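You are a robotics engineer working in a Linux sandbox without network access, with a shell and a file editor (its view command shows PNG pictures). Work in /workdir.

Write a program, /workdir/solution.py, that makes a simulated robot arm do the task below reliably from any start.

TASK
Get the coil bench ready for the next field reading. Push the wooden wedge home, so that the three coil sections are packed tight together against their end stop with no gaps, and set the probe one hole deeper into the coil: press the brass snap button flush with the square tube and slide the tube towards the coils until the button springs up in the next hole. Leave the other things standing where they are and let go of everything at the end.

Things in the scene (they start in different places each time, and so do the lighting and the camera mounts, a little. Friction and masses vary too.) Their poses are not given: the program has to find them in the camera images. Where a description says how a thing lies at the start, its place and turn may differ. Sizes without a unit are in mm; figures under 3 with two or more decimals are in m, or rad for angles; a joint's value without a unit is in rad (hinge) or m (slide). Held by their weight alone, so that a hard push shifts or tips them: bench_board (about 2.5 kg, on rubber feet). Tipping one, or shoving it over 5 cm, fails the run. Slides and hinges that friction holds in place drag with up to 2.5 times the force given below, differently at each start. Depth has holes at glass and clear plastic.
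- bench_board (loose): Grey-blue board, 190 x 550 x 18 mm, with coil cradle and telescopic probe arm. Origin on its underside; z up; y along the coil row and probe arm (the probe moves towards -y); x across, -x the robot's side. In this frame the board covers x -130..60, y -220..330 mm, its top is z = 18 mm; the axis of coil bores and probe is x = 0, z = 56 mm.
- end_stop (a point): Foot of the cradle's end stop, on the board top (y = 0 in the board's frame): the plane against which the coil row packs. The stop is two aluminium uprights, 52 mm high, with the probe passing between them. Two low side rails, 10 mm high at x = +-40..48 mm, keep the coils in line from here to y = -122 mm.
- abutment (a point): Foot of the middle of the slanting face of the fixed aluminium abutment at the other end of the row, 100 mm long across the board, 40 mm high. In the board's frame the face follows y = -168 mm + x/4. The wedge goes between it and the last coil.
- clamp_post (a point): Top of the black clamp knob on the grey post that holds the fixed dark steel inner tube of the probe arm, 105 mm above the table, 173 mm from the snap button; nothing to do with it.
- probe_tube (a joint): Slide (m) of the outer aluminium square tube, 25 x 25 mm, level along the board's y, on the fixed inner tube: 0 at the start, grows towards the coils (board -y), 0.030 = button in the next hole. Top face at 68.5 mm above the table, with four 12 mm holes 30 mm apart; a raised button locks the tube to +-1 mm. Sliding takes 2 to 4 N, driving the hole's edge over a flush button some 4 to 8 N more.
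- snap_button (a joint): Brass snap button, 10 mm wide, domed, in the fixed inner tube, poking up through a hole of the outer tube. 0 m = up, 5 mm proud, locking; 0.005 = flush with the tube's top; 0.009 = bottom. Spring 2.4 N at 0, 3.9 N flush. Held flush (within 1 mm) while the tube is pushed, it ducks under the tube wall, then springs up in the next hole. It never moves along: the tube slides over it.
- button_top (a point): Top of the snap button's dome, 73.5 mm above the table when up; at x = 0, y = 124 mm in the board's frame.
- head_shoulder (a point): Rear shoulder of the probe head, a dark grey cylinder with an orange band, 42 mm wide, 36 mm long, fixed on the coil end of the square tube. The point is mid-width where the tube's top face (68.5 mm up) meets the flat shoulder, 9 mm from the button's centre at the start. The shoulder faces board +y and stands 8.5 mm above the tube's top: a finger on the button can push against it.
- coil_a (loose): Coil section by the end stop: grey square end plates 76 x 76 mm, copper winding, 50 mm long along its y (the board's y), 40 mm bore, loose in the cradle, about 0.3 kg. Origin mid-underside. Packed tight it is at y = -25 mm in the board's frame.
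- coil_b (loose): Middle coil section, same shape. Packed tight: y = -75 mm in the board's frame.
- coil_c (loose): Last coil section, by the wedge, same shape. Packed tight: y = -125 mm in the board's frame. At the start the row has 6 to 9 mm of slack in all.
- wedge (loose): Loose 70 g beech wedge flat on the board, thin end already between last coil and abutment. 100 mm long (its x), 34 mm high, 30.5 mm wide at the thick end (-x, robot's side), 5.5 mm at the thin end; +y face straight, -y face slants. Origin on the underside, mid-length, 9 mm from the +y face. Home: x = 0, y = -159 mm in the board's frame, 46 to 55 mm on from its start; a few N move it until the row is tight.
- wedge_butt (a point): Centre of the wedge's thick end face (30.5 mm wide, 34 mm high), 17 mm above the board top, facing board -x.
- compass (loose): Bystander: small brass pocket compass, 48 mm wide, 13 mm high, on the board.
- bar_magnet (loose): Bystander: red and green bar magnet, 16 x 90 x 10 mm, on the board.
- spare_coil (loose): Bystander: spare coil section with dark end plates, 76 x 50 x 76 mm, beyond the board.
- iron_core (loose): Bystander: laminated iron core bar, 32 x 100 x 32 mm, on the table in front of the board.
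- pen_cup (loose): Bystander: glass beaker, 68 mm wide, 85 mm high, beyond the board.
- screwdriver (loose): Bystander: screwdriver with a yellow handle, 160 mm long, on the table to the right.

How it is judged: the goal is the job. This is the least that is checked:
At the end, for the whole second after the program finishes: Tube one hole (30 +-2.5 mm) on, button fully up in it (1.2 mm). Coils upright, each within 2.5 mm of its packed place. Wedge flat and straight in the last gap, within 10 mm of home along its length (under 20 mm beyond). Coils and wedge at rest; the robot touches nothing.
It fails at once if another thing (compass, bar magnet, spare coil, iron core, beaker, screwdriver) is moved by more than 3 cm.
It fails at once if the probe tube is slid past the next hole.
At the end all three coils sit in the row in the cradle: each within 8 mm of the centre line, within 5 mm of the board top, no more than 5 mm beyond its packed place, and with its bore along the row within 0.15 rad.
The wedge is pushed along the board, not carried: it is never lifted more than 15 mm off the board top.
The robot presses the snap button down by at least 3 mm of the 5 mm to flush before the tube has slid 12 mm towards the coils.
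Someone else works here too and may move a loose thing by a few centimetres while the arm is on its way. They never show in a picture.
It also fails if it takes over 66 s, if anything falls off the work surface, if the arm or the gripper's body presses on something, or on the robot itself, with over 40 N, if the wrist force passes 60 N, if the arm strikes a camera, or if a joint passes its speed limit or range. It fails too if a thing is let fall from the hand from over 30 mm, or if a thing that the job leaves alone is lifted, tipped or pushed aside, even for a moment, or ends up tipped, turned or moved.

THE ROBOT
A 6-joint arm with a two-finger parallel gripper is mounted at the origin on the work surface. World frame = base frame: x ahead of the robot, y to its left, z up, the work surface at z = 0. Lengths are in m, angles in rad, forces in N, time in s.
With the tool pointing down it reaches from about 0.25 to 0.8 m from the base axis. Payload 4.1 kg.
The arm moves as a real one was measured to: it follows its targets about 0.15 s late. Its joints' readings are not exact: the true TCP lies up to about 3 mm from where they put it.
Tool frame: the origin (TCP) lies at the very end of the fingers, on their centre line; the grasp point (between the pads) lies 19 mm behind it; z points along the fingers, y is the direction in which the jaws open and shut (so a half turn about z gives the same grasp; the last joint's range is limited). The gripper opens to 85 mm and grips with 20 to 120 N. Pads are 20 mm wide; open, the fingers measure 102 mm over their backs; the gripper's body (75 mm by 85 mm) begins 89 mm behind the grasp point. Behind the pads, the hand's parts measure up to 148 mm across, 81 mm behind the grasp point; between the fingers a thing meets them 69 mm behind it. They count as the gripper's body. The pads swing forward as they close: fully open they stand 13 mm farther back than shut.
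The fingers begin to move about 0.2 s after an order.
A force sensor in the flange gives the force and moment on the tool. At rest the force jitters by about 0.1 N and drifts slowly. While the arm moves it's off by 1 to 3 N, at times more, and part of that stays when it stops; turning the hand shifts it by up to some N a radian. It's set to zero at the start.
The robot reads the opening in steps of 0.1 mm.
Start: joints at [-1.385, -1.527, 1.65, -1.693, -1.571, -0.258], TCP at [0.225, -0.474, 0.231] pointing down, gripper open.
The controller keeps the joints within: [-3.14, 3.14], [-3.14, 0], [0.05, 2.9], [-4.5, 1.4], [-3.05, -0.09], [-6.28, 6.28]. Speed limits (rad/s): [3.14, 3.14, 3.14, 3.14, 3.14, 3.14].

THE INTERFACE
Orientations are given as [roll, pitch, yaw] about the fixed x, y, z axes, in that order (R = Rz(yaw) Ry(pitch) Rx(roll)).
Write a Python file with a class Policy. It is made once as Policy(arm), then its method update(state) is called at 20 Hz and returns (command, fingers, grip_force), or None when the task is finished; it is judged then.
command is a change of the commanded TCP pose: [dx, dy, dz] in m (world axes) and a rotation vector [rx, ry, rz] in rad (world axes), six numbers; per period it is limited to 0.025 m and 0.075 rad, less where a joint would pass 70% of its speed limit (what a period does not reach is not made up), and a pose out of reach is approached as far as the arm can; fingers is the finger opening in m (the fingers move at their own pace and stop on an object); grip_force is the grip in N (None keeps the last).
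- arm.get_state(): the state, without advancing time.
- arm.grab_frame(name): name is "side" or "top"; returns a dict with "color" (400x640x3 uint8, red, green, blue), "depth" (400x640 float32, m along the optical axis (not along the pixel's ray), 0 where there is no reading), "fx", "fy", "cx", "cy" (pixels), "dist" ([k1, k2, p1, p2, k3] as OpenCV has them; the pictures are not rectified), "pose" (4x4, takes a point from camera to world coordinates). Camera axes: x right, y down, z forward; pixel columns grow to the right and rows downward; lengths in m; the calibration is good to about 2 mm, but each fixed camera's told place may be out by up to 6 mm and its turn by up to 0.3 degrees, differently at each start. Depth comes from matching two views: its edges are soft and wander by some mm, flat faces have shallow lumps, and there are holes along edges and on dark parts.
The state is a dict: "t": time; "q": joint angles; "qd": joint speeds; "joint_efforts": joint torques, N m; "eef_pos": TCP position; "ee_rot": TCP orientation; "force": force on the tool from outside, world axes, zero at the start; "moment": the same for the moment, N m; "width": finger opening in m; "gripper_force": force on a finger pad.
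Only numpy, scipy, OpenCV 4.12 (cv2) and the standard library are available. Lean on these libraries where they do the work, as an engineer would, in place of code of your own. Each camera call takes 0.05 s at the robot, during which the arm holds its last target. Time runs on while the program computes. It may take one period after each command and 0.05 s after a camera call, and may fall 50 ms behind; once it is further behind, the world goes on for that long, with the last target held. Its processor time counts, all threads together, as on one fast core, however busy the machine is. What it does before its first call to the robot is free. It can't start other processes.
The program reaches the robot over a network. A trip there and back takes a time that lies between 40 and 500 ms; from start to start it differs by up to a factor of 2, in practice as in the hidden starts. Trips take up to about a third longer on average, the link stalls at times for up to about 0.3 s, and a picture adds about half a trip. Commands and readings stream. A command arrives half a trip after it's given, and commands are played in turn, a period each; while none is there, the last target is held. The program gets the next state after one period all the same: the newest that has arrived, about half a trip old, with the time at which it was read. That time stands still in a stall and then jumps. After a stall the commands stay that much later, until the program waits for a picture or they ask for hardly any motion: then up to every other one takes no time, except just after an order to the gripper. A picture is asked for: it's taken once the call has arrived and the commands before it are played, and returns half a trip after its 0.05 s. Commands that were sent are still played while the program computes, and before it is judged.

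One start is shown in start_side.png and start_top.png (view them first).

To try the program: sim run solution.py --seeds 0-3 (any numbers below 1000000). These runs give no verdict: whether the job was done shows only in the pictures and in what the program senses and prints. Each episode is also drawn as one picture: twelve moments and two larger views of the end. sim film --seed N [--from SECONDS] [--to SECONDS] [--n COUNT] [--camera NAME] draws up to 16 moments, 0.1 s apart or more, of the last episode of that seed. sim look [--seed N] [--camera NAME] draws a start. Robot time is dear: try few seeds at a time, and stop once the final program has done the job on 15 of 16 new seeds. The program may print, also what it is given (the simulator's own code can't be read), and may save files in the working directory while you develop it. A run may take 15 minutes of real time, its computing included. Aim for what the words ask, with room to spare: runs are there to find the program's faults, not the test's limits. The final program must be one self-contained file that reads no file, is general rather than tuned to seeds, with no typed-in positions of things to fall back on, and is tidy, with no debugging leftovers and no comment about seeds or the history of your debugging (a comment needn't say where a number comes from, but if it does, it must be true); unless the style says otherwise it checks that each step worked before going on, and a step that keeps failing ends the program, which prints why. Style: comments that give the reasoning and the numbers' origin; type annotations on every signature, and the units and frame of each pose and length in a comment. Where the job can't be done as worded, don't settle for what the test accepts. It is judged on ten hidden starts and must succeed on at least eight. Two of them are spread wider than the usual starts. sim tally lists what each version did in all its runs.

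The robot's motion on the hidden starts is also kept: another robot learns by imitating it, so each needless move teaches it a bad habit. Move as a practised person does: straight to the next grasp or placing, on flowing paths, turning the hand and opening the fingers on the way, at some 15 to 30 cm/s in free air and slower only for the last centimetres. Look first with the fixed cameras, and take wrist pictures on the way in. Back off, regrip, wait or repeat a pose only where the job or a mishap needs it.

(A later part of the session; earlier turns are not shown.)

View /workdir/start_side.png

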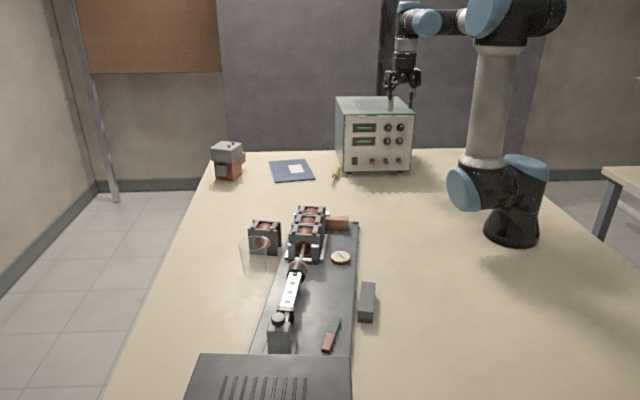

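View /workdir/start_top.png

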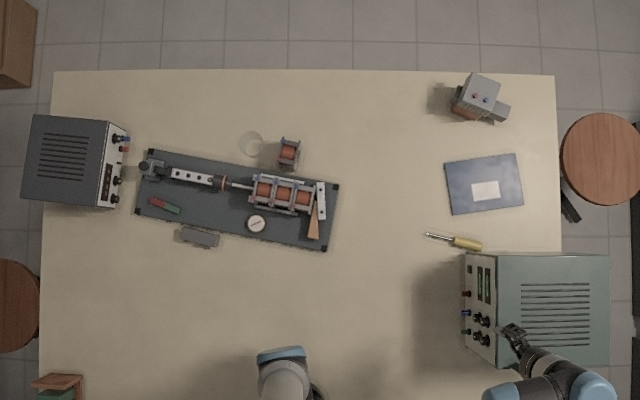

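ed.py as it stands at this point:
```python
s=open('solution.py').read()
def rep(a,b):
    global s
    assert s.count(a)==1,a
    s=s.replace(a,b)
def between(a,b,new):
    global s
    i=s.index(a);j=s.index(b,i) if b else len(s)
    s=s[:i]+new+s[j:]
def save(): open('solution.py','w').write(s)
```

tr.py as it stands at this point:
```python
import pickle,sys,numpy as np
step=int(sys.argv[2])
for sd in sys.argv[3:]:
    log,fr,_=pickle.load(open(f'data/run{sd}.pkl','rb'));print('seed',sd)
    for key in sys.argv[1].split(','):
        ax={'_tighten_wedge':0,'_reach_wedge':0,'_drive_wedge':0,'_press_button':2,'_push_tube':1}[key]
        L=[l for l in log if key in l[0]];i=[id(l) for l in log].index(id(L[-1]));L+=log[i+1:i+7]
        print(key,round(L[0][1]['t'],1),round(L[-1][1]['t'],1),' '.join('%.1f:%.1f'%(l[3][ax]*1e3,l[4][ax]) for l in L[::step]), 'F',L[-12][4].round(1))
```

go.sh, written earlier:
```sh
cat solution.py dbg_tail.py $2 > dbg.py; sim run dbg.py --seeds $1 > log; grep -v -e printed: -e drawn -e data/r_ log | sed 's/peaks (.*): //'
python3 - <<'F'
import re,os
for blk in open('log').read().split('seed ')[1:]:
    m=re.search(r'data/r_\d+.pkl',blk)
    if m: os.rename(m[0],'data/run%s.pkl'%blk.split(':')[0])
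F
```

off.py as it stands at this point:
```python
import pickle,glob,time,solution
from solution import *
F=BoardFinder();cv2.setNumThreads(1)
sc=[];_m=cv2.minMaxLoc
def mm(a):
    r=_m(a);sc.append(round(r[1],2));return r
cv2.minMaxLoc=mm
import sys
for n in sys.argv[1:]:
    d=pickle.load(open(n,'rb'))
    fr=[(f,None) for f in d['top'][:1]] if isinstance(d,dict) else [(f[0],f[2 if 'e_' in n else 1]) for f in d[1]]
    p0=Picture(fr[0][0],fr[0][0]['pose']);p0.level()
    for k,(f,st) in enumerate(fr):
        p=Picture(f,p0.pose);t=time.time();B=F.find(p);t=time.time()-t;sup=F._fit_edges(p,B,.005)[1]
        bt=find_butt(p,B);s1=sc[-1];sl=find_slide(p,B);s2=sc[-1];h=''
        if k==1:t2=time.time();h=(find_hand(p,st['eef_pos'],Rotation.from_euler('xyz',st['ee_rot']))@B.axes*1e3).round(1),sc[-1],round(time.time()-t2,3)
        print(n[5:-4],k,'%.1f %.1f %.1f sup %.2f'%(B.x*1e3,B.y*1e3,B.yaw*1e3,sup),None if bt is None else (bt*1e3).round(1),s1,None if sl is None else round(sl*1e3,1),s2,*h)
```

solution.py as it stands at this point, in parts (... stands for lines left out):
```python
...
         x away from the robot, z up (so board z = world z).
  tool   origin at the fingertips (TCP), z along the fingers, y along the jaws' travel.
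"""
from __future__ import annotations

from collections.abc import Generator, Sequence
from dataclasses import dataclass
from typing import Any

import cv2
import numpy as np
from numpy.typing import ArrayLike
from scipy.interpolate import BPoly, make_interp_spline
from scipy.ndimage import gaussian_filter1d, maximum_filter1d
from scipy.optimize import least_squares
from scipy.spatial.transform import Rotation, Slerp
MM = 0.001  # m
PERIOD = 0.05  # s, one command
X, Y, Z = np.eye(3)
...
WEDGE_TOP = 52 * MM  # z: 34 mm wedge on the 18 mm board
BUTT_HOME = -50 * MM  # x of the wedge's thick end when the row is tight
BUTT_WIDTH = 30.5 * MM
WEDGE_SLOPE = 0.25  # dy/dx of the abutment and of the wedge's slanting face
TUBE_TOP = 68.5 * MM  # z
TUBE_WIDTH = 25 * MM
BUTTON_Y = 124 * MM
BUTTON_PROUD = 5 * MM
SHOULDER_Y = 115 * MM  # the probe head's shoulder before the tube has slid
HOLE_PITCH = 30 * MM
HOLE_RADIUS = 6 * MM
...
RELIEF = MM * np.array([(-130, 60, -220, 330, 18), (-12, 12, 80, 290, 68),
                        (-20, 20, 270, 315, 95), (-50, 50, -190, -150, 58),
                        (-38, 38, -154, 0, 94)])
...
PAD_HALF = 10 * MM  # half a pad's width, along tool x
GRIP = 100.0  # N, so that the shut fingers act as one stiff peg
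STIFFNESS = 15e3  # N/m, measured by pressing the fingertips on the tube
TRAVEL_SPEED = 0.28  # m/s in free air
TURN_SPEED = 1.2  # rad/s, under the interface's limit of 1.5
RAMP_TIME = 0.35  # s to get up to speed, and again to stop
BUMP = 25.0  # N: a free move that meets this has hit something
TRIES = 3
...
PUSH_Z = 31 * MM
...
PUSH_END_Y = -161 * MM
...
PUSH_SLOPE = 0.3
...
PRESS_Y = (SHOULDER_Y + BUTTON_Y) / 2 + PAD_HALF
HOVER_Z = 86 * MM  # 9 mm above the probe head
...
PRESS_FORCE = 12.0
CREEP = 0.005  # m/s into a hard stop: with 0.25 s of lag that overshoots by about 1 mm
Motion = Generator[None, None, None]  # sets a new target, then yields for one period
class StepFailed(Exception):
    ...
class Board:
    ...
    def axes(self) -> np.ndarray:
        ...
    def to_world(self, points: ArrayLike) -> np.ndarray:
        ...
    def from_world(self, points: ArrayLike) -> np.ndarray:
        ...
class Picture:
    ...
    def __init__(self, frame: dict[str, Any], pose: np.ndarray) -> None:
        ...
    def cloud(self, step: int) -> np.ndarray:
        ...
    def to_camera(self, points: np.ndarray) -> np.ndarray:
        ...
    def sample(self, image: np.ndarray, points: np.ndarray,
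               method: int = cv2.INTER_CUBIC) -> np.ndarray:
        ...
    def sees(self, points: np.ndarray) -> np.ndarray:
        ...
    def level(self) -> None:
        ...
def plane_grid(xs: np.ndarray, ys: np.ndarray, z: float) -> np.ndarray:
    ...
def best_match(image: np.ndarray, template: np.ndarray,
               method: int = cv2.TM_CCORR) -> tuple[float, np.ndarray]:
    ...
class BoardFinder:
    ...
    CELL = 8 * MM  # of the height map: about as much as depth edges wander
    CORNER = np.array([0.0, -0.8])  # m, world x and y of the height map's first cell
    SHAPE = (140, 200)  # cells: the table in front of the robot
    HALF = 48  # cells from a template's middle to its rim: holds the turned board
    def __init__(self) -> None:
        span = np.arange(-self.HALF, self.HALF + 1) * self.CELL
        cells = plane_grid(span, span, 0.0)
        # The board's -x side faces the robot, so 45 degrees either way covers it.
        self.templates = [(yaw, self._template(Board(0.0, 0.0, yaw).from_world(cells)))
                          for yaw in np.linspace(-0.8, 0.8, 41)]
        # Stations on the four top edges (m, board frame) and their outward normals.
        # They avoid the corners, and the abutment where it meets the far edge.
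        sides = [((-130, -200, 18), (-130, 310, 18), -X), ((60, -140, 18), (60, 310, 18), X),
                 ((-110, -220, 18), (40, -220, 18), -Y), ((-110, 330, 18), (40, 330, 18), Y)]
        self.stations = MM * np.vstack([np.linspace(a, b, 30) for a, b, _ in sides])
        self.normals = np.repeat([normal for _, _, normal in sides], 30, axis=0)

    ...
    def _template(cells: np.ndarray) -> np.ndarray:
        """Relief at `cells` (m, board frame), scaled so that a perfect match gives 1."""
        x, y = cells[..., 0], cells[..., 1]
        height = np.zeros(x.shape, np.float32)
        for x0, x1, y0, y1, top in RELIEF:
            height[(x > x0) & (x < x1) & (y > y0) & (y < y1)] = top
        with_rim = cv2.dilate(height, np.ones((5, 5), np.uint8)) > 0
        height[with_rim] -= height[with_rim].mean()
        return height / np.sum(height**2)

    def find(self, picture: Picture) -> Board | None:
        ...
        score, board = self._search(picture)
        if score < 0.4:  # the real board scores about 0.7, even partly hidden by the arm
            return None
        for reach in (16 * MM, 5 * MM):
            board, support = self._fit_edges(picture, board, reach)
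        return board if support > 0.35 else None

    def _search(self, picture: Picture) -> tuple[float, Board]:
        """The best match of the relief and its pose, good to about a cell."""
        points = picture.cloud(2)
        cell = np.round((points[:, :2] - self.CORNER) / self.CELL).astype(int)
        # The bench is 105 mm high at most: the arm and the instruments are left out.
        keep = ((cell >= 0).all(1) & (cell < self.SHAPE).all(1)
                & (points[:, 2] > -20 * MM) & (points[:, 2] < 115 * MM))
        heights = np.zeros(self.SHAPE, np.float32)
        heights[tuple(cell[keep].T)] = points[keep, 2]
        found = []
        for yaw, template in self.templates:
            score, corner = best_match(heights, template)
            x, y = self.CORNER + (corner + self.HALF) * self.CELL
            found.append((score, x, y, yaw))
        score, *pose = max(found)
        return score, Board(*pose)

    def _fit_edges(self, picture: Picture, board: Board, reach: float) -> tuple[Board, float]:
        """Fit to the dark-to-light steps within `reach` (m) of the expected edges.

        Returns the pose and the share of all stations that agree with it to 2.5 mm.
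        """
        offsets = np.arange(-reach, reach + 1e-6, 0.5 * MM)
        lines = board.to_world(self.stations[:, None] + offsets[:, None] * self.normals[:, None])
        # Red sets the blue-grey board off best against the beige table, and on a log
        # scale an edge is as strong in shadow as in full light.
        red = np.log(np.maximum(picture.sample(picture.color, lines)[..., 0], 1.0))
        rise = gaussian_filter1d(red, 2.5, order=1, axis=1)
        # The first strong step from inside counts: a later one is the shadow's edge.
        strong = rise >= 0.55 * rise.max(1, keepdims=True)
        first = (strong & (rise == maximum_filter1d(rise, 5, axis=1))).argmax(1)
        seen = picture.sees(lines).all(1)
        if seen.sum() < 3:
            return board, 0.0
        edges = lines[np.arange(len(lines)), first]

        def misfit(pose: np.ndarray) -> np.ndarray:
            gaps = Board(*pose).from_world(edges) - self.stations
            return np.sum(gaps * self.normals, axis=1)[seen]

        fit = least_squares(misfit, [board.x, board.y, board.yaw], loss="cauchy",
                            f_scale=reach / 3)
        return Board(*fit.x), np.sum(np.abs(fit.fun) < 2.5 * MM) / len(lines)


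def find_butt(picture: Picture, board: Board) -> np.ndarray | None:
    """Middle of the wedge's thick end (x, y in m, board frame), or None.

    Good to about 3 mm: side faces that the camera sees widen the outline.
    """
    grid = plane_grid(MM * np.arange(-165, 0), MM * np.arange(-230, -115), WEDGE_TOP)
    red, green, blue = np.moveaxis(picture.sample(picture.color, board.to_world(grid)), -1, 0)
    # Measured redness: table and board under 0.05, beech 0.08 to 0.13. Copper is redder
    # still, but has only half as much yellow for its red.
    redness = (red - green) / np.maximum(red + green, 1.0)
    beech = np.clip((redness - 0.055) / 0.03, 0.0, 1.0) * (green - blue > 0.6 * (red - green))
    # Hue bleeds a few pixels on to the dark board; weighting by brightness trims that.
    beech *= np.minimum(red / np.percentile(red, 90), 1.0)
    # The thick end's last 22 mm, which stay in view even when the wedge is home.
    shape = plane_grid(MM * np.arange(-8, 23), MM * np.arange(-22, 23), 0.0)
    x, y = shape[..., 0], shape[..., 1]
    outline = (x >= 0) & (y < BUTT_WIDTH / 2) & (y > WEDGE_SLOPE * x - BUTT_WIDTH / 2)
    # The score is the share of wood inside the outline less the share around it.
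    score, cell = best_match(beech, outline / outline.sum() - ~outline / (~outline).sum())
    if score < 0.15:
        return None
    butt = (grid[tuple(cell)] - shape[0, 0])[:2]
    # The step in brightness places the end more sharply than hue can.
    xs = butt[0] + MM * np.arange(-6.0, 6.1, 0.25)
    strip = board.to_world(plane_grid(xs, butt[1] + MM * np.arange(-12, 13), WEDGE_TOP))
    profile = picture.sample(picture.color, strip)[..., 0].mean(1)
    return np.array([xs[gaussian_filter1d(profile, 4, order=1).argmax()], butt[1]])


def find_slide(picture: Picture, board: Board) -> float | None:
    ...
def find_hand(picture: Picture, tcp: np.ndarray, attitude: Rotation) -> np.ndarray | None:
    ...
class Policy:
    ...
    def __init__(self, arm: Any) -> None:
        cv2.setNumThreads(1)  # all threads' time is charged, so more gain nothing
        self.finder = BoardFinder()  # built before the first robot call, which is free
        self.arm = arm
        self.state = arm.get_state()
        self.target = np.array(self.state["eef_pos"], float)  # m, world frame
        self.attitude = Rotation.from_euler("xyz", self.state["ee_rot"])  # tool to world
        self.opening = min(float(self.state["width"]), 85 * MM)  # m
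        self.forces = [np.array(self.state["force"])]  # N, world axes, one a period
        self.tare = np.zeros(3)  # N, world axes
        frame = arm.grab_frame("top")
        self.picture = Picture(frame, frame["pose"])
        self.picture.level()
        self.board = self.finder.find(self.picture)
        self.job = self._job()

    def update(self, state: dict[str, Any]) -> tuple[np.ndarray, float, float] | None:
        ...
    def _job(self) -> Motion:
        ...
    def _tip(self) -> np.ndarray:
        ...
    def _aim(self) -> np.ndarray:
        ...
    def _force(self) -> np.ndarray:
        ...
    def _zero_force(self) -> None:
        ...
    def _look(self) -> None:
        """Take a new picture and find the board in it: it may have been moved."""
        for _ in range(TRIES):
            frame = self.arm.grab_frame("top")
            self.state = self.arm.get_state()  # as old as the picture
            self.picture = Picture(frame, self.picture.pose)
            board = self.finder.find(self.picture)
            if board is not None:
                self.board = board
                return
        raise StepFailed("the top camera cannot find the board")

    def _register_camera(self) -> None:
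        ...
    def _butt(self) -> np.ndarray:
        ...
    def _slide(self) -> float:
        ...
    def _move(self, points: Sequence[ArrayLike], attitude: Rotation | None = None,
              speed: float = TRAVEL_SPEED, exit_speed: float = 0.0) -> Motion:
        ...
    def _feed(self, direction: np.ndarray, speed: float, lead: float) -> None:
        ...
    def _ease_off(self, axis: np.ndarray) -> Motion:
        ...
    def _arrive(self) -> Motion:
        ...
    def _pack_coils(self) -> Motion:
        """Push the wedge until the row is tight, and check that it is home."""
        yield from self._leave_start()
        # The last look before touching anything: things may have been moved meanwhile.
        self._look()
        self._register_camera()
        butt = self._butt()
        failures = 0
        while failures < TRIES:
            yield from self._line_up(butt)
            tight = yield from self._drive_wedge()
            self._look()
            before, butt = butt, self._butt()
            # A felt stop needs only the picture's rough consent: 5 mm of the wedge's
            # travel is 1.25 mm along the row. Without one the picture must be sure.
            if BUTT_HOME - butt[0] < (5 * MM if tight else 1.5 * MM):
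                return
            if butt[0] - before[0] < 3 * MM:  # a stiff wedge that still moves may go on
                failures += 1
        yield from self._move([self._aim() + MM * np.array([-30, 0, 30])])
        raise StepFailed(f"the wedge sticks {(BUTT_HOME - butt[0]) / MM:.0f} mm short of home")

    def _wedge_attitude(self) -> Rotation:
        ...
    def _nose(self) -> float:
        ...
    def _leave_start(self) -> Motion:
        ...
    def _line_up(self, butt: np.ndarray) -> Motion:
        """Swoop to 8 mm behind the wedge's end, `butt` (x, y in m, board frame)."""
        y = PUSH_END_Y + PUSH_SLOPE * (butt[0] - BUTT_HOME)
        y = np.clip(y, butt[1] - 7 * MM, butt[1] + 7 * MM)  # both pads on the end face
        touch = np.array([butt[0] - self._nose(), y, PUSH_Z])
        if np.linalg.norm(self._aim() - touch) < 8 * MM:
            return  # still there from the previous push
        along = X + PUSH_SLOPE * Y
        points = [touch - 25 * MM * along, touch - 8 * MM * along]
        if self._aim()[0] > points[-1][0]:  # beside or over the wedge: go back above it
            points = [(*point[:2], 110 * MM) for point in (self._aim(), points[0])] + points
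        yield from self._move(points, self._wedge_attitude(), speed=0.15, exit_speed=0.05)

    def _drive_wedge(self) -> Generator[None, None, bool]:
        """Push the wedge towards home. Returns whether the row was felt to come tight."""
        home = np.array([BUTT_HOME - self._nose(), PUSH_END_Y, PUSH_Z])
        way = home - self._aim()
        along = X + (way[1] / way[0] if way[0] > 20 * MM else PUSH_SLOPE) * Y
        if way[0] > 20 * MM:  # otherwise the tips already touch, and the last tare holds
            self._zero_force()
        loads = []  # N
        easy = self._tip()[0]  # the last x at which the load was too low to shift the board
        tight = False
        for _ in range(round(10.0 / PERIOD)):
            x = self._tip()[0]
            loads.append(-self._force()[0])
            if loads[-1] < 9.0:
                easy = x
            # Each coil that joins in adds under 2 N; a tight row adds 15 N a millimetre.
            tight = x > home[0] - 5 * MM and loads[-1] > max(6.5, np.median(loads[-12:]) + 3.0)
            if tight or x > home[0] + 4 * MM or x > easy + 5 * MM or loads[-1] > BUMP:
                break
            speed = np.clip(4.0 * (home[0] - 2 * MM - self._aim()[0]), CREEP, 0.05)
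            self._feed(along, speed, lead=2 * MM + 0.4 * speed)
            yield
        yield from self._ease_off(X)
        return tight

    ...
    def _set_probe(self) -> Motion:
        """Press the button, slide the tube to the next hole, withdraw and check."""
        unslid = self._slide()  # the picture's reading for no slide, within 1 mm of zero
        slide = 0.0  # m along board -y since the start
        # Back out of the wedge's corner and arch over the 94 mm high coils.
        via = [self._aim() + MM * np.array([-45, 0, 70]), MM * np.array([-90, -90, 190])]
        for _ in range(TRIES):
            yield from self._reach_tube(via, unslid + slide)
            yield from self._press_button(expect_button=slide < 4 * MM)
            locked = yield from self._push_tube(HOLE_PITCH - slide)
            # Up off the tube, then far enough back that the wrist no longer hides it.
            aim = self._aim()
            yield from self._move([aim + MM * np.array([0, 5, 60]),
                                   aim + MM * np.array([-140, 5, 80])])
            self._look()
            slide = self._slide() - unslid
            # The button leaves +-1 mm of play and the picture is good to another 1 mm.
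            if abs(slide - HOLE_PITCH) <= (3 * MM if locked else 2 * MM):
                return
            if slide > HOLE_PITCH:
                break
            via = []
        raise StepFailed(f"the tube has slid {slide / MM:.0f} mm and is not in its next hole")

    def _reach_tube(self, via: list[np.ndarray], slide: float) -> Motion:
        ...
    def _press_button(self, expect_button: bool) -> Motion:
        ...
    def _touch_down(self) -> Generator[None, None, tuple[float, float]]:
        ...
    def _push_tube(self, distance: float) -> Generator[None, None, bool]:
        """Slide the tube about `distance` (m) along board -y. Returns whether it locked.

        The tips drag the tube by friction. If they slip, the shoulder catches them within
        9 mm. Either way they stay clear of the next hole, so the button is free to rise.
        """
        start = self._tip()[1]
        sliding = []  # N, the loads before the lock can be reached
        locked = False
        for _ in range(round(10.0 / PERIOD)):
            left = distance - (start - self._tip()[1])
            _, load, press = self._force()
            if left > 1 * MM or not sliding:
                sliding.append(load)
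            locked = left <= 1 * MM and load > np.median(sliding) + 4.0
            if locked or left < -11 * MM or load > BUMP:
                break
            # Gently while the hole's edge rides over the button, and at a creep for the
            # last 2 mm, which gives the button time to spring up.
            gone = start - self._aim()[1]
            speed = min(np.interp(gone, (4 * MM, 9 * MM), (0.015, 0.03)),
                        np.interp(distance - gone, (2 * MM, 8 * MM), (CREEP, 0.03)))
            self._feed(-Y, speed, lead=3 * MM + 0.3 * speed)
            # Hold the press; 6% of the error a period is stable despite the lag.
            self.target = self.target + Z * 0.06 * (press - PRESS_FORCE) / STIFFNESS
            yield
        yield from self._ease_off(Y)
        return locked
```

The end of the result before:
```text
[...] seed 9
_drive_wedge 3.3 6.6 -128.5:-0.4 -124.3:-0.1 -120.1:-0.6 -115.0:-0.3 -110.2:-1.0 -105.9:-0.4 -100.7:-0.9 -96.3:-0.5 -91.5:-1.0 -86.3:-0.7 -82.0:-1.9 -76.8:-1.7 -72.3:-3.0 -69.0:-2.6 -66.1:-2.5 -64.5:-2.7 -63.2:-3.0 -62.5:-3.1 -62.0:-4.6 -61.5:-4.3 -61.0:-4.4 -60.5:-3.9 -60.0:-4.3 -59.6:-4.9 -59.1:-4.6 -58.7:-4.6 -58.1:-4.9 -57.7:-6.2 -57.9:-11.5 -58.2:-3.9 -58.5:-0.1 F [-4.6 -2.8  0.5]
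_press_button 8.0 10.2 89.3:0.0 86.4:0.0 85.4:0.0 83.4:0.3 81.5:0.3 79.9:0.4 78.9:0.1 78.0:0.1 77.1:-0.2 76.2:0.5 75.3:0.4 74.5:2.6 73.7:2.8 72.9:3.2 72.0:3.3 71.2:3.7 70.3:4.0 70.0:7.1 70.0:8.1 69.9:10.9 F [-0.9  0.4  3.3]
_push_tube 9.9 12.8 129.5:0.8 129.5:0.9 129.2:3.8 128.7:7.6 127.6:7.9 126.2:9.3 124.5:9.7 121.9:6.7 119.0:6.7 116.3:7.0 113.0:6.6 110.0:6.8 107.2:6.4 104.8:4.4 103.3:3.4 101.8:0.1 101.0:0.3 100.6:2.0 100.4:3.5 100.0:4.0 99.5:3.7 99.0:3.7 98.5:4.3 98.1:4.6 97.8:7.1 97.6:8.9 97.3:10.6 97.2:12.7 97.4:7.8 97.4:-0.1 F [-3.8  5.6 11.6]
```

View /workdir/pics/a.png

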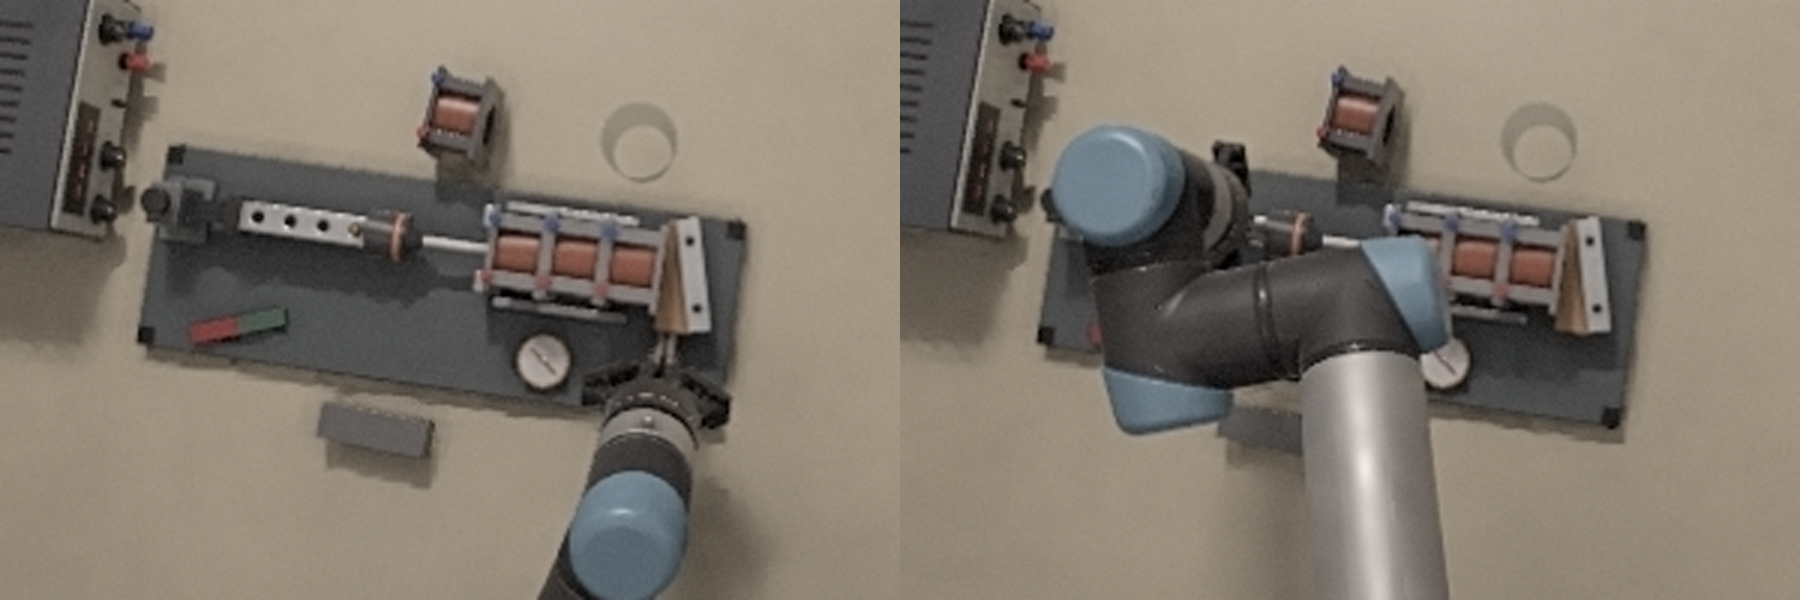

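```bash
cd /workdir; python3 - <<'E'
from ed import *
between('        # Stations on the four','        self.stations','''        # Edges as (from, to, direction from dark to light), mm in the board frame: the
        # board's four sides, short of the corners and the abutment; then the near rail
        # and the tube's sides, which outvote a side that is blurred by its own shadow.
        sides = [((-130, -200, 18), (-130, 310, 18), -X), ((60, -140, 18), (60, 310, 18), X),
                 ((-110, -220, 18), (40, -220, 18), -Y), ((-110, 330, 18), (40, 330, 18), Y),
                 ((-48, -115, 28), (-48, -10, 28), X),
                 ((-12.5, 122, 68.5), (-12.5, 195, 68.5), X),
                 ((12.5, 122, 68.5), (12.5, 195, 68.5), -X)]
''')
between('        """Relief at `cells`','    def find(','''        """Two-channel template of the relief T at `cells` (m, board frame).

        Against channels (height H, seen) it sums 2HT - T^2 over the seen cells: by how
        much the relief explains them better than a bare table does. So cells hidden by
        the arm count neither way. A perfect, unhidden match scores 1.
        """
        x, y = cells[..., 0], cells[..., 1]
        height = np.zeros(x.shape, np.float32)
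        for x0, x1, y0, y1, top in RELIEF:
            height[(x > x0) & (x < x1) & (y > y0) & (y < y1)] = top
        height = cv2.GaussianBlur(height, (3, 3), 0.7)  # as soft as the depth's edges
        return np.dstack([2 * height, -height**2]) / np.sum(height**2)

''')
between('    def find(','    def _search','''    def find(self, picture: Picture, last: Board | None = None) -> Board | None:
        """The board's pose, or None if unclear. `last` is where it was last seen."""
        score, rough = self._search(picture, last)
        if score < 0.25:  # the real board scores over 0.5, even partly hidden by the arm
            return None
        guesses = [self._fit_edges(picture, rough, 14 * MM)[0]] + ([last] if last else [])
        board, support = max((self._fit_edges(picture, guess, 5 * MM) for guess in guesses),
                             key=itemgetter(1))
        return board if support > 0.25 else None

''')
rep("def _search(self, picture: Picture)","def _search(self, picture: Picture, last: Board | None)")
rep('''np.zeros(self.SHAPE, np.float32)
        heights[tuple(cell[keep].T)] = points[keep, 2]''','''np.zeros((*self.SHAPE, 2), np.float32)
        heights[tuple(cell[keep].T)] = np.c_[points[keep, 2], np.ones(keep.sum())]''')
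rep('''self.templates:
''','''self.templates:
            if last and abs(yaw - last.yaw) > 0.3:  # more than a nudge would turn it
                continue
''')
rep("from typing","from operator import itemgetter\nfrom typing")
rep("            board = self.finder.find(self.picture)","            board = self.finder.find(self.picture, self.board)")
rep("home[0] - 2 * MM - self._aim()[0]","home[0] - self._aim()[0]")
save()
s=open('off.py').read()
s=s.replace("p0.level()\n","p0.level();B=None\n").replace("B=F.find(p);","cs,cb=F._search(p,B);t=time.time();B=F.find(p,B);").replace("s2,*h)","s2,*h,'| c %.2f %.0f %.0f %.0f t%.0f'%(cs,(cb.x-B.x)*1e3,(cb.y-B.y)*1e3,(cb.yaw-B.yaw)*1e3,t*1e3))")
open('off.py','w').write(s)
E
python3 off.py data/s*.pkl data/e_* data/run*
```

```text
s0 0 539.6 142.3 -13.1 sup 0.94 [-104.8 -176. ] 0.72 -1.0 0.87 | c 1.17 4 2 13 t75
s1 0 534.7 146.0 178.8 sup 0.82 [-103.8 -173. ] 0.73 -2.0 0.83 | c 0.82 1 6 -19 t71
s10 0 550.5 -98.4 -144.9 sup 0.84 [-103.5 -174. ] 0.69 0.5 0.83 | c 1.14 2 2 -15 t71
s11 0 556.4 -8.8 -179.2 sup 0.91 [-102.5 -176. ] 0.59 0.5 0.84 | c 0.79 4 1 19 t70
s2 0 574.2 -90.5 -163.4 sup 0.94 [ -96.2 -175. ] 0.66 -0.5 0.85 | c 1.01 2 3 3 t70
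s3 0 555.6 -30.7 33.8 sup 0.80 [-101.8 -174. ] 0.67 -0.5 0.85 | c 1.17 4 -1 -34 t71
s4 0 585.5 -17.3 -173.5 sup 0.88 [ -95.8 -175. ] 0.58 2.0 0.85 | c 0.89 7 1 13 t72
s5 0 621.6 -12.8 -89.7 sup 0.90 [-102. -174.] 0.69 1.0 0.83 | c 0.93 2 -3 10 t71
s6 0 594.9 -127.1 -48.1 sup 0.90 [-104.5 -174. ] 0.6 -0.5 0.82 | c 1.16 5 -1 48 t73
s7 0 527.9 139.0 -106.3 sup 0.86 [ -95. -173.] 0.7 -1.0 0.81 | c 0.78 0 5 -14 t72
s8 0 544.9 63.7 110.2 sup 0.95 [-102.3 -176. ] 0.61 0.5 0.85 | c 0.81 7 0 10 t71
s9 0 664.0 -72.1 108.4 sup 0.97 [-102.8 -174. ] 0.65 0.0 0.83 | c 1.01 8 0 12 t71
e_5567 0 555.6 -30.7 33.8 sup 0.80 [-101.8 -174. ] 0.67 -0.5 0.85 | c 1.17 4 -1 -34 t72
e_5567 1 555.5 -30.8 32.8 sup 0.80 [-101.5 -175. ] 0.69 -0.5 0.85 [ 0.5 -0.5  0. ] 0.89 0.007 | c 1.14 4 -1 -33 t38
e_5567 2 555.5 -30.6 33.2 sup 0.78 [-101.5 -175. ] 0.7 -0.5 0.85 | c 1.18 4 -1 -33 t39
e_5567 3 561.4 -31.3 47.2 sup 0.88 [ -49.2 -166. ] 0.48 -0.5 0.85 | c 1.07 7 7 33 t40
e_5567 4 561.2 -31.3 48.9 sup 0.55 [ -50. -165.] 0.42 None 0.28 | c 0.88 7 7 -49 t39
e_5567 5 561.1 -31.3 49.1 sup 0.55 [ -50. -166.] 0.42 None 0.3 | c 0.90 7 7 -49 t39
e_5567 6 561.2 -31.2 48.9 sup 0.60 [ -49.7 -166. ] 0.44 31.5 0.51 | c 0.92 7 7 -49 t39
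e_5567 7 561.0 -31.5 48.8 sup 0.53 [ -49.5 -165. ] 0.43 None 0.33 | c 0.88 7 8 -49 t39
e_5739 0 574.2 -90.5 -163.4 sup 0.94 [ -96.2 -175. ] 0.66 -0.5 0.85 | c 1.01 2 3 3 t71
e_5739 1 574.1 -90.6 -163.6 sup 0.98 [ -96.2 -175. ] 0.67 -0.5 0.85 [ 3. -0.  0.] 0.88 0.006 | c 0.99 2 3 4 t38
e_5739 2 574.2 -90.5 -163.2 sup 0.98 [ -96.5 -175. ] 0.67 -0.5 0.85 | c 0.99 2 2 3 t39
e_5739 3 581.3 -91.5 -143.4 sup 0.91 [ -50.2 -165. ] 0.64 -1.0 0.85 | c 1.01 11 4 23 t39
e_5739 4 581.1 -91.6 -143.0 sup 0.45 [ -49.7 -165. ] 0.5 None 0.26 | c 0.78 11 4 23 t38
e_5739 5 581.3 -91.5 -142.8 sup 0.42 [ -49.7 -165. ] 0.51 None 0.35 | c 0.81 11 3 23 t38
e_5739 6 581.2 -91.6 -142.9 sup 0.65 [ -49.7 -163. ] 0.53 31.5 0.47 | c 0.84 11 4 23 t38
e_5739 7 580.6 -93.3 -142.8 sup 0.51 [ -50.5 -164. ] 0.54 None 0.44 | c 0.80 3 5 -17 t39
run6 0 594.9 -127.1 -48.1 sup 0.90 [-104.5 -174. ] 0.6 -0.5 0.82 | c 1.16 5 -1 48 t73
run6 1 594.8 -127.2 -48.9 sup 0.91 [-104. -175.] 0.6 0.0 0.83 [-1.6  2.4  0. ] 0.83 0.007 | c 1.17 5 -1 49 t38
run6 2 595.1 -127.0 -47.9 sup 0.88 [ -50.5 -165. ] 0.46 0.0 0.83 | c 1.15 5 -1 48 t39
run6 3 594.9 -127.1 -48.1 sup 0.55 [ -50. -165.] 0.6 None 0.34 | c 0.91 5 7 48 t40
run6 4 595.0 -127.1 -47.3 sup 0.88 [ -50. -165.] 0.6 31.5 0.83 | c 1.09 5 7 47 t39
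run7 0 527.9 139.0 -106.3 sup 0.86 [ -95. -173.] 0.7 -1.0 0.81 | c 0.78 0 5 -14 t72
run7 1 527.9 139.0 -106.5 sup 0.84 [ -95. -174.] 0.72 -1.0 0.81 [-4.3 -2.   0. ] 0.9 0.006 | c 0.80 0 5 -14 t40
run7 2 527.9 138.8 -105.7 sup 0.79 [ -48.8 -163. ] 0.62 -1.5 0.81 | c 0.79 0 5 -14 t38
run7 3 527.7 139.4 -105.3 sup 0.48 [ -49.2 -163. ] 0.56 None 0.29 | c 0.50 8 5 -15 t38
run7 4 527.6 139.3 -104.5 sup 0.47 [ -49. -163.] 0.56 None 0.2 | c 0.48 8 5 -16 t38
run7 5 527.5 139.3 -104.0 sup 0.45 [ -48.8 -163. ] 0.56 None -0.01 | c 0.53 0 5 -16 t40
run8 0 544.9 63.7 110.2 sup 0.95 [-102.3 -176. ] 0.61 0.5 0.85 | c 0.81 7 0 10 t72
run8 1 544.7 63.8 109.6 sup 0.93 [-101.8 -176. ] 0.69 0.5 0.85 [ 0.2 -3.   0. ] 0.89 0.006 | c 0.79 7 0 10 t38
run8 2 544.8 63.7 109.9 sup 0.87 [ -49.2 -166. ] 0.53 0.5 0.85 | c 0.81 -1 8 10 t38
run8 3 545.0 63.8 109.8 sup 0.55 [ -49.8 -166. ] 0.66 None 0.18 | c 0.69 7 0 10 t38
run8 4 545.1 63.8 110.5 sup 0.88 [ -50. -166.] 0.67 32.0 0.83 | c 0.79 7 0 10 t40
run9 0 664.0 -72.1 108.4 sup 0.97 [-102.8 -174. ] 0.65 0.0 0.83 | c 1.01 8 0 12 t74
run9 1 664.1 -72.2 107.8 sup 0.95 [-102.5 -174. ] 0.66 0.0 0.82 [4.7 2.  0. ] 0.84 0.006 | c 0.99 8 0 12 t38
run9 2 664.1 -72.1 108.5 sup 0.90 [ -50.5 -166. ] 0.62 0.0 0.83 | c 1.02 8 0 11 t38
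run9 3 664.0 -72.3 109.1 sup 0.52 [ -51.5 -164. ] 0.53 None 0.3 | c 0.83 8 0 11 t40
run9 4 664.1 -72.1 108.1 sup 0.91 [ -52.5 -164. ] 0.45 31.5 0.82 | c 0.96 8 0 12 t38
```

```bash
cd /workdir; python3 - <<'E'
from ed import *
between("        guesses = [","        board, support = max",'''        for reach in (16 * MM, 9 * MM):
            rough, _ = self._fit_edges(picture, rough, reach)
        guesses = [rough, last] if last else [rough]
''')
rep("the real board scores over 0.5, even partly hidden by the arm","half hidden by the arm, the real board still scores about 0.5")
save()
E
cat > probe_tail.py <<'E'
_Q=Policy
class Policy(_Q):
    def _register_camera(s):
        b=s.board;super()._register_camera();print('offset',((np.array([b.x-s.board.x,b.y-s.board.y,0]))@b.axes*1e3).round(1))
    def _slide(s):
        r=super()._slide();print('slide',r);s.sl=r;return r
    def _push_tube(s,d):
        r=yield from super()._push_tube(d)
        for i in range(6):yield
        yield from s._move([s._aim()+3*MM*Z])
        for i in range(8):yield
        s._zero_force()
        while s._force()[1]<3:
            s._feed(-Y,.003,.001);yield
        print('shoulder err',round((s._tip()[1]+s.sl)*1e3-94,1));return r
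E
sh go.sh 0-5 probe_tail.py; python3 off.py data/run[0-5].pkl | cut -d'|' -f1
```

```text
seed 0: ran (16.72 s, 0.39 s of it while the program computed)
  {'wrist_N': 15.78, 'joint_speed': 0.41}
    offset [6.  0.6 0. ]
    slide -0.0010000000000000009
    shoulder err -0.8
    slide 0.0305
    Done: the wedge is home and the probe is locked one hole deeper.
seed 1: ran (17.47 s, 0.38 s of it while the program computed)
  {'wrist_N': 17.3, 'joint_speed': 0.42}
    offset [-1.   2.7  0. ]
    slide -0.0010000000000000009
    shoulder err 0.1
    slide 0.03
    Done: the wedge is home and the probe is locked one hole deeper.
seed 2: ran (17.66 s, 0.38 s of it while the program computed)
  {'wrist_N': 20.17, 'joint_speed': 0.4}
    offset [ 3.1 -0.5  0. ]
    slide -0.0005000000000000004
    shoulder err -2.1
    slide 0.031
    Done: the wedge is home and the probe is locked one hole deeper.
seed 3: ran (18.16 s, 0.39 s of it while the program computed)
  {'wrist_N': 19.63, 'joint_speed': 0.37}
    offset [ 0.5 -0.5  0. ]
    slide 0.0
    shoulder err -1.3
    slide 0.0315
    Done: the wedge is home and the probe is locked one hole deeper.
seed 4: ran (16.79 s, 0.38 s of it while the program computed)
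  {'wrist_N': 19.93, 'joint_speed': 0.41}
    offset [-1.7  1.2  0. ]
    slide 0.0010000000000000009
    shoulder err 2.9
    slide 0.033
    Done: the wedge is home and the probe is locked one hole deeper.
seed 5: ran (17.45 s, 0.38 s of it while the program computed)
  {'wrist_N': 16.86, 'joint_speed': 0.4}
    offset [-1.   0.4  0. ]
    slide 0.0010000000000000009
    shoulder err 0.5
    slide 0.0315
    Done: the wedge is home and the probe is locked one hole deeper.
6 run
run0 0 539.6 142.3 -13.4 sup 0.91 [-104.8 -176. ] 0.72 -1.0 0.86 
run0 1 539.6 142.1 -13.5 sup 0.94 [-104.8 -176. ] 0.73 -1.0 0.86 [6.  0.6 0. ] 0.87 0.009 
run0 2 539.5 142.5 -14.5 sup 0.87 [ -52.8 -165. ] 0.71 -1.0 0.86 
run0 3 539.2 142.2 -9.6 sup 0.52 [ -53.2 -165. ] 0.68 None 0.28 
run0 4 539.6 142.3 -12.8 sup 0.90 [ -53. -165.] 0.58 30.5 0.88 
run1 0 534.7 146.0 178.7 sup 0.82 [-103.8 -173. ] 0.73 -2.0 0.83 
run1 1 534.6 146.5 178.8 sup 0.84 [-103.5 -174. ] 0.73 -1.5 0.83 [-1.   2.7  0. ] 0.85 0.01 
run1 2 534.5 146.8 178.4 sup 0.82 [ -50.2 -163. ] 0.73 -1.0 0.83 
run1 3 534.4 146.9 181.0 sup 0.54 [ -50.8 -163. ] 0.77 None 0.26 
run1 4 534.7 146.3 180.0 sup 0.77 [ -50.8 -162. ] 0.65 30.0 0.84 
run2 0 574.2 -90.5 -163.6 sup 0.94 [ -96.2 -175. ] 0.66 -0.5 0.85 
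run2 1 574.3 -90.4 -163.9 sup 0.95 [ -96.2 -174. ] 0.67 -0.5 0.85 [ 3.1 -0.5  0. ] 0.86 0.007 
run2 2 574.4 -90.5 -163.0 sup 0.94 [ -50.2 -165. ] 0.64 -0.5 0.86 
run2 3 574.6 -90.5 -163.7 sup 0.40 [ -50.2 -166. ] 0.5 None 0.41 
run2 4 574.4 -90.5 -163.5 sup 0.91 [ -49.7 -166. ] 0.68 31.0 0.83 
run3 0 555.6 -30.7 34.1 sup 0.88 [-101.8 -175. ] 0.67 -0.5 0.85 
run3 1 555.6 -30.8 33.4 sup 0.79 [-101.5 -174. ] 0.69 -0.5 0.85 [ 0.5 -0.5  0. ] 0.87 0.007 
run3 2 555.7 -30.6 33.5 sup 0.83 [ -49.7 -165. ] 0.49 0.0 0.85 
run3 3 555.7 -30.6 35.3 sup 0.53 [ -50. -166.] 0.43 None 0.32 
run3 4 555.7 -30.8 33.4 sup 0.81 [ -49.8 -166. ] 0.43 31.0 0.85 
run4 0 585.5 -17.2 -173.3 sup 0.88 [ -95.8 -175. ] 0.58 2.0 0.85 
run4 1 585.2 -17.2 -174.4 sup 0.85 [ -96. -175.] 0.56 2.0 0.85 [-1.7  1.2  0. ] 0.81 0.008 
run4 2 585.2 -18.2 -173.7 sup 0.80 [ -51. -165.] 0.47 1.0 0.85 
run4 3 585.9 -17.2 -172.5 sup 0.38 [ -51.3 -166. ] 0.66 None 0.17 
run4 4 585.5 -17.3 -172.1 sup 0.82 [ -51. -166.] 0.65 33.0 0.84 
run5 0 621.6 -12.6 -89.8 sup 0.89 [-102. -174.] 0.69 1.0 0.83 
run5 1 621.6 -12.6 -90.2 sup 0.88 [-101.8 -175. ] 0.73 1.0 0.83 [-1.   0.4  0. ] 0.9 0.007 
run5 2 621.9 -12.2 -90.0 sup 0.82 [ -50.8 -165. ] 0.73 1.0 0.83 
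run5 3 621.4 -12.9 -86.1 sup 0.40 [ -50.5 -164. ] 0.59 None -0.03 
run5 4 621.7 -13.2 -89.0 sup 0.87 [ -50. -164.] 0.52 31.5 0.84
```

```bash
cd /workdir; python3 tr.py _drive_wedge 1 0 1 2 3 4 5 | awk '{if(NF>40){o="";for(i=NF-42;i<=NF;i++)o=o" "$i;print o}else print}'; python3 tr.py _press_button,_push_tube 2 0 1 4 | cut -c1-420
```

```text
seed 0
 -125.7:-0.1 -123.5:0.0 -121.2:0.7 -118.8:0.0 -116.4:0.0 -114.0:-0.3 -111.7:-1.2 -109.3:-0.8 -106.9:-0.3 -104.5:-1.0 -102.1:-0.2 -99.7:-0.5 -97.7:-0.6 -94.9:-1.3 -92.5:-1.2 -90.2:-0.8 -87.8:-1.0 -85.4:-1.9 -83.0:-2.7 -81.1:-2.3 -78.3:-2.3 -75.9:-3.3 -73.9:-3.6 -71.7:-3.1 -69.3:-2.7 -67.5:-3.6 -66.3:-3.5 -64.8:-3.5 -63.8:-4.0 -63.1:-4.3 -62.3:-4.4 -61.8:-6.4 -61.4:-6.7 -60.7:-6.4 -61.1:-0.4 -61.1:-0.2 -61.3:0.1 -61.6:0.9 -62.9:0.8 F [-3.5 -2.3 0.5]
seed 1
 -84.3:-0.4 -82.0:-1.7 -80.0:-0.9 -77.6:-1.6 -75.3:-2.4 -72.9:-2.4 -70.7:-2.0 -68.4:-2.8 -67.0:-2.5 -65.6:-2.6 -64.4:-2.0 -63.3:-3.8 -62.6:-4.0 -61.9:-3.9 -61.5:-3.9 -61.0:-3.9 -60.7:-3.7 -60.3:-3.9 -60.1:-3.4 -59.9:-3.7 -59.6:-3.7 -59.4:-4.0 -59.1:-4.0 -58.9:-4.0 -58.6:-3.5 -58.4:-3.8 -58.2:-4.0 -57.9:-4.5 -57.7:-3.7 -57.4:-3.8 -57.2:-4.0 -57.0:-5.4 -56.8:-8.2 -56.7:-11.5 -57.0:-3.4 -57.0:-3.0 -57.1:-2.1 -57.4:-0.1 -58.3:0.5 F [-4.5 -1.6 1.5]
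seed 2
 -92.8:-1.3 -90.5:-1.2 -88.6:-0.9 -85.8:-1.2 -83.5:-1.1 -81.1:-0.7 -78.7:-0.9 -76.3:-1.6 -74.3:-3.0 -71.7:-2.6 -69.6:-1.6 -67.7:-1.4 -66.2:-2.0 -64.9:-2.2 -63.8:-2.6 -62.9:-3.4 -62.2:-3.0 -61.7:-2.8 -61.2:-3.4 -60.8:-3.0 -60.5:-3.1 -60.2:-3.1 -59.9:-2.9 -59.7:-3.1 -59.4:-3.2 -59.2:-2.9 -59.0:-3.0 -58.8:-3.0 -58.5:-3.1 -58.2:-3.2 -58.0:-3.4 -57.8:-6.0 -57.7:-8.4 -57.7:-11.2 -58.0:-1.9 -58.0:-1.5 -58.0:-1.2 -58.2:-0.2 -58.7:0.5 F [-3. -1.4 0.4]
seed 3
 -86.9:-0.7 -84.1:-1.0 -81.8:-1.2 -79.4:-1.4 -77.0:-3.3 -74.7:-3.8 -72.4:-3.8 -70.6:-3.4 -68.6:-3.0 -66.7:-2.9 -65.4:-4.4 -64.4:-4.7 -63.5:-6.0 -62.8:-5.9 -62.2:-5.9 -61.7:-6.1 -61.4:-6.2 -61.0:-5.8 -60.7:-5.5 -60.4:-5.5 -60.1:-5.4 -59.9:-5.6 -59.7:-5.4 -59.4:-5.2 -59.2:-5.5 -58.9:-5.7 -58.7:-5.8 -58.5:-5.9 -58.2:-5.7 -58.0:-5.8 -57.8:-5.5 -57.6:-8.2 -57.4:-10.7 -57.5:-13.2 -57.8:-4.1 -57.8:-3.6 -57.9:-2.9 -58.1:-1.4 -58.5:0.9 F [-5.9 -3. 1.3]
seed 4
 -77.5:-2.9 -75.6:-2.3 -73.5:-2.7 -71.4:-4.2 -69.4:-4.3 -67.6:-4.0 -66.3:-3.8 -64.8:-3.7 -63.8:-5.1 -62.9:-5.2 -62.3:-6.1 -61.7:-6.2 -61.2:-6.3 -60.9:-6.3 -60.6:-6.4 -60.3:-6.2 -60.0:-6.2 -59.8:-5.8 -59.5:-6.1 -59.3:-6.1 -59.0:-6.3 -58.8:-6.6 -58.6:-6.1 -58.3:-6.4 -58.1:-6.3 -57.9:-6.3 -57.6:-6.3 -57.4:-6.2 -57.1:-6.5 -56.9:-6.4 -56.7:-6.3 -56.4:-8.1 -56.3:-11.2 -56.4:-14.5 -56.8:-4.8 -56.8:-4.3 -56.9:-2.9 -57.1:-0.6 -57.9:0.3 F [-6.2 -3.2 1.3]
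seed 5
 -83.6:-0.1 -81.3:-0.2 -78.9:-1.6 -76.5:-1.6 -74.1:-1.0 -72.2:-0.8 -69.7:-1.7 -67.9:-1.7 -66.6:-2.7 -65.5:-3.3 -64.4:-3.5 -63.5:-3.2 -62.7:-3.8 -62.1:-3.4 -61.5:-3.4 -61.0:-3.0 -60.7:-3.2 -60.3:-3.4 -60.1:-3.3 -59.8:-2.9 -59.5:-3.3 -59.3:-3.3 -59.1:-2.9 -58.8:-3.0 -58.6:-2.8 -58.3:-3.0 -58.1:-3.0 -57.9:-2.8 -57.6:-2.7 -57.4:-3.0 -57.1:-3.3 -57.0:-5.8 -56.8:-8.4 -56.7:-11.6 -57.0:-0.4 -57.1:-0.3 -57.2:0.1 -57.4:1.0 -58.4:0.4 F [-2.8 -1. -0.8]
seed 0
_press_button 7.3 9.4 90.0:-1.5 86.4:0.1 85.1:0.3 83.0:0.2 81.0:0.2 79.6:0.1 78.6:0.3 77.6:0.4 76.7:0.3 75.8:0.1 74.9:0.9 74.3:2.7 73.3:2.7 72.5:2.9 71.6:3.0 70.8:3.9 69.9:6.2 69.8:9.0 69.8:11.0 69.8:9.7 F [-1.  -0.3  3. ]
_push_tube 9.1 14.4 130.5:-1.5 130.5:-1.8 130.3:3.3 129.7:7.5 128.5:8.0 127.2:8.6 125.5:8.3 123.3:8.4 121.0:10.2 117.5:7.5 114.5:7.6 111.5:7.1 108.6:6.7 106.4:6.3 104.9:6.0 103.9:5.7 103.2:5.3 102.6:5.2 102.0:5.0 101.5:5.0 101.0:4.1 100.4:3.8 99.8:3.4 99.3:1.7 98.4:-1.0 97.8:-0.8 97.5:1.3 97.2:3.2 96.9:4.1 96.5:4.1 95.9:4.0 95.4:4.5 95.0:4.4 94.6:6.3 94.3:8.6 94.1:10.7 93.9:13.1 94.1:7.4 94.3:3.1 94.5:2.0 94.5:2.0 94
seed 1
_press_button 8.2 10.3 89.7:-2.0 86.4:0.0 85.1:0.2 83.0:-0.1 81.1:0.0 79.7:0.4 78.6:-0.1 77.7:0.0 76.8:0.2 76.0:0.1 75.1:0.3 74.3:2.5 73.4:2.9 72.6:3.0 71.6:3.7 70.8:3.5 69.9:3.4 69.8:8.1 69.7:10.6 69.7:10.1 F [-0.5 -0.   3.3]
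_push_tube 10.0 15.1 130.5:-0.3 130.5:-0.6 130.3:3.0 129.8:8.0 128.7:9.0 127.2:8.5 125.2:8.4 123.0:11.9 120.1:8.8 117.0:8.1 114.0:7.9 111.0:7.7 108.2:7.5 106.1:7.4 104.5:6.9 103.7:6.1 103.0:6.1 102.4:5.2 101.8:4.7 101.3:4.4 100.7:3.5 100.1:2.4 99.3:0.7 98.7:0.9 98.4:2.4 98.1:4.7 97.8:5.4 97.3:5.4 96.8:5.7 96.3:5.2 95.8:5.4 95.5:7.7 95.3:9.4 95.0:12.2 94.8:13.9 95.2:7.6 95.3:3.7 95.4:3.0 95.4:3.1 95.4:3.3 95.4:2.6 95.
seed 4
_press_button 8.0 10.2 89.6:-1.0 86.4:0.0 85.3:0.1 83.4:0.0 81.2:-0.1 79.9:-0.0 78.8:-0.3 77.9:-0.1 76.9:-0.2 76.0:0.3 75.1:0.4 74.4:2.7 73.5:3.1 72.6:3.2 71.8:3.7 70.9:3.9 70.3:3.7 70.0:4.3 69.9:7.9 69.9:10.2 69.8:10.5 F [-0.6 -0.5  3.9]
_push_tube 9.9 14.4 128.5:-0.6 128.5:-0.9 128.3:2.8 127.8:7.4 126.6:7.3 125.2:9.4 123.5:10.0 120.8:6.3 117.8:5.8 114.9:5.8 111.9:6.7 109.1:6.3 106.1:5.9 103.9:4.5 102.3:3.7 101.3:1.9 100.4:-0.4 99.6:-1.2 99.2:0.9 98.9:2.5 98.6:3.5 98.2:3.5 97.7:3.5 97.2:4.1 96.7:4.0 96.3:5.6 96.1:7.3 95.8:9.7 95.6:11.5 95.7:10.0 96.0:4.3 96.1:3.3 96.2:3.3 96.2:3.2 96.1:3.0 96.1:3.4 96.1:3.0 96.1:3.3 96.1:3.1 96.1:-0.2 96.0:-0.0 95.9:
```

```bash
cd /workdir; python3 - <<'E'
from ed import *
between("            # Each coil that","                break\n            speed = np.clip",'''            # Each coil that joins in adds about 2 N, up to 6.5 N in all; a tight row adds
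            # 15 N a millimetre.
            tight = x > home[0] - 5 * MM and loads[-1] > max(8.0, np.median(loads[-8:]) + 3.0)
            if tight or x > min(home[0], easy) + 5 * MM or loads[-1] > BUMP:
''')
between("        failures = 0\n","        yield from self._move([self._aim() + MM",'''        failures = stops = 0
        while failures < TRIES:
            yield from self._line_up(butt)
            stops += yield from self._drive_wedge()
            self._look()
            before, butt = butt, self._butt()
            # The more often the stop was felt, the more error is put down to the picture.
            # Even 5 mm of the wedge's travel is only 1.25 mm along the row.
            if BUTT_HOME - butt[0] < (1 * MM, 2.5 * MM, 5 * MM)[min(stops, 2)]:
                return
            if butt[0] - before[0] < 3 * MM:  # a stiff wedge that still moves may go on
                failures += 1
''')
rep("left < -11 * MM","left < -14 * MM")
rep("(3 * MM if locked else 2 * MM)","(4 * MM if locked else 2 * MM)")
rep("# The button leaves +-1 mm of play and the picture is good to another 1 mm.","# The button leaves +-1 mm of play and the picture errs by 1 to 2 mm. With the\n            # lock felt, the picture has only to show that it is the right hole.")
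rep("110 * MM) for point","90 * MM) for point")
rep("Good to about 3 mm: side faces that the camera sees widen the outline.","Good to about 1 mm, or 3 mm where the camera also sees the end face, brightly lit.")
rep("within 1 mm of zero","within 2 mm of zero")
save()
E
cat > f1.py <<'E'
_Q=Policy
class Policy(_Q):
    def _leave_start(s):
        b=s.board;bt=s._butt();s._butt=lambda:bt;s.board=Board(b.x+DX,b.y+DY,b.yaw+.05)
        yield from super()._leave_start()
        del s._butt
    def _register_camera(s):
        b=s.board;super()._register_camera();print('offset',((np.array([b.x-s.board.x,b.y-s.board.y,0]))@b.axes*1e3).round(1))
    def _slide(s):
        r=super()._slide();print('slide',r,'butt',find_butt(s.picture,s.board));return r
    n=0
    def _reach_tube(s,via,sl):
        s.n+=1;yield from super()._reach_tube(via,sl+(ERR if s.n==1 else 0))
    def _touch_down(s):
        r=yield from super()._touch_down();print('touch',r);return r
    def _push_tube(s,d):
        if s.n==1 and CUT:
            for i,_ in zip(range(CUT),super()._push_tube(d)):yield
            return False
        r=yield from super()._push_tube(d);print('locked',r);return r
E
echo "DX,DY,ERR,CUT=.04,.0,.010,0" > p.py; sh go.sh 0 "f1.py p.py"; echo "DX,DY,ERR,CUT=-.02,.03,-.010,16" > p.py; sh go.sh 2 "f1.py p.py"
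```

```text
seed 0: ran (28.47 s, 0.51 s of it while the program computed)
  {'wrist_N': 26.16, 'joint_speed': 0.42}
    offset [6.  0.6 0. ]
    slide -0.0010000000000000009 butt [-0.05  -0.165]
    touch (np.float64(0.07807247429324923), np.float64(0.1949299907746722))
    touch (np.float64(0.07195290914086666), np.float64(5.766444988932991))
    locked False
    slide 0.0 butt [-0.0495 -0.164 ]
    touch (np.float64(0.06981974191183846), np.float64(3.7483413680604256))
    locked True
    slide 0.03 butt [-0.0495 -0.164 ]
    Done: the wedge is home and the probe is locked one hole deeper.
1 run
seed 2: ran (22.35 s, 0.53 s of it while the program computed)
  {'wrist_N': 33.69, 'joint_speed': 0.39}
    offset [ 3.1 -0.5  0. ]
    slide -0.0005000000000000004 butt [-0.05  -0.166]
    touch (np.float64(0.06974740975591436), np.float64(0.0770588110471459))
    touch (np.float64(0.06988620724989532), np.float64(2.94304334442465))
    slide 0.005500000000000005 butt [-0.0495 -0.166 ]
    touch (np.float64(0.0697597705075152), np.float64(-0.19249317317910788))
    locked True
    slide 0.0305 butt [-0.04975 -0.166  ]
    Done: the wedge is home and the probe is locked one hole deeper.
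1 run
```

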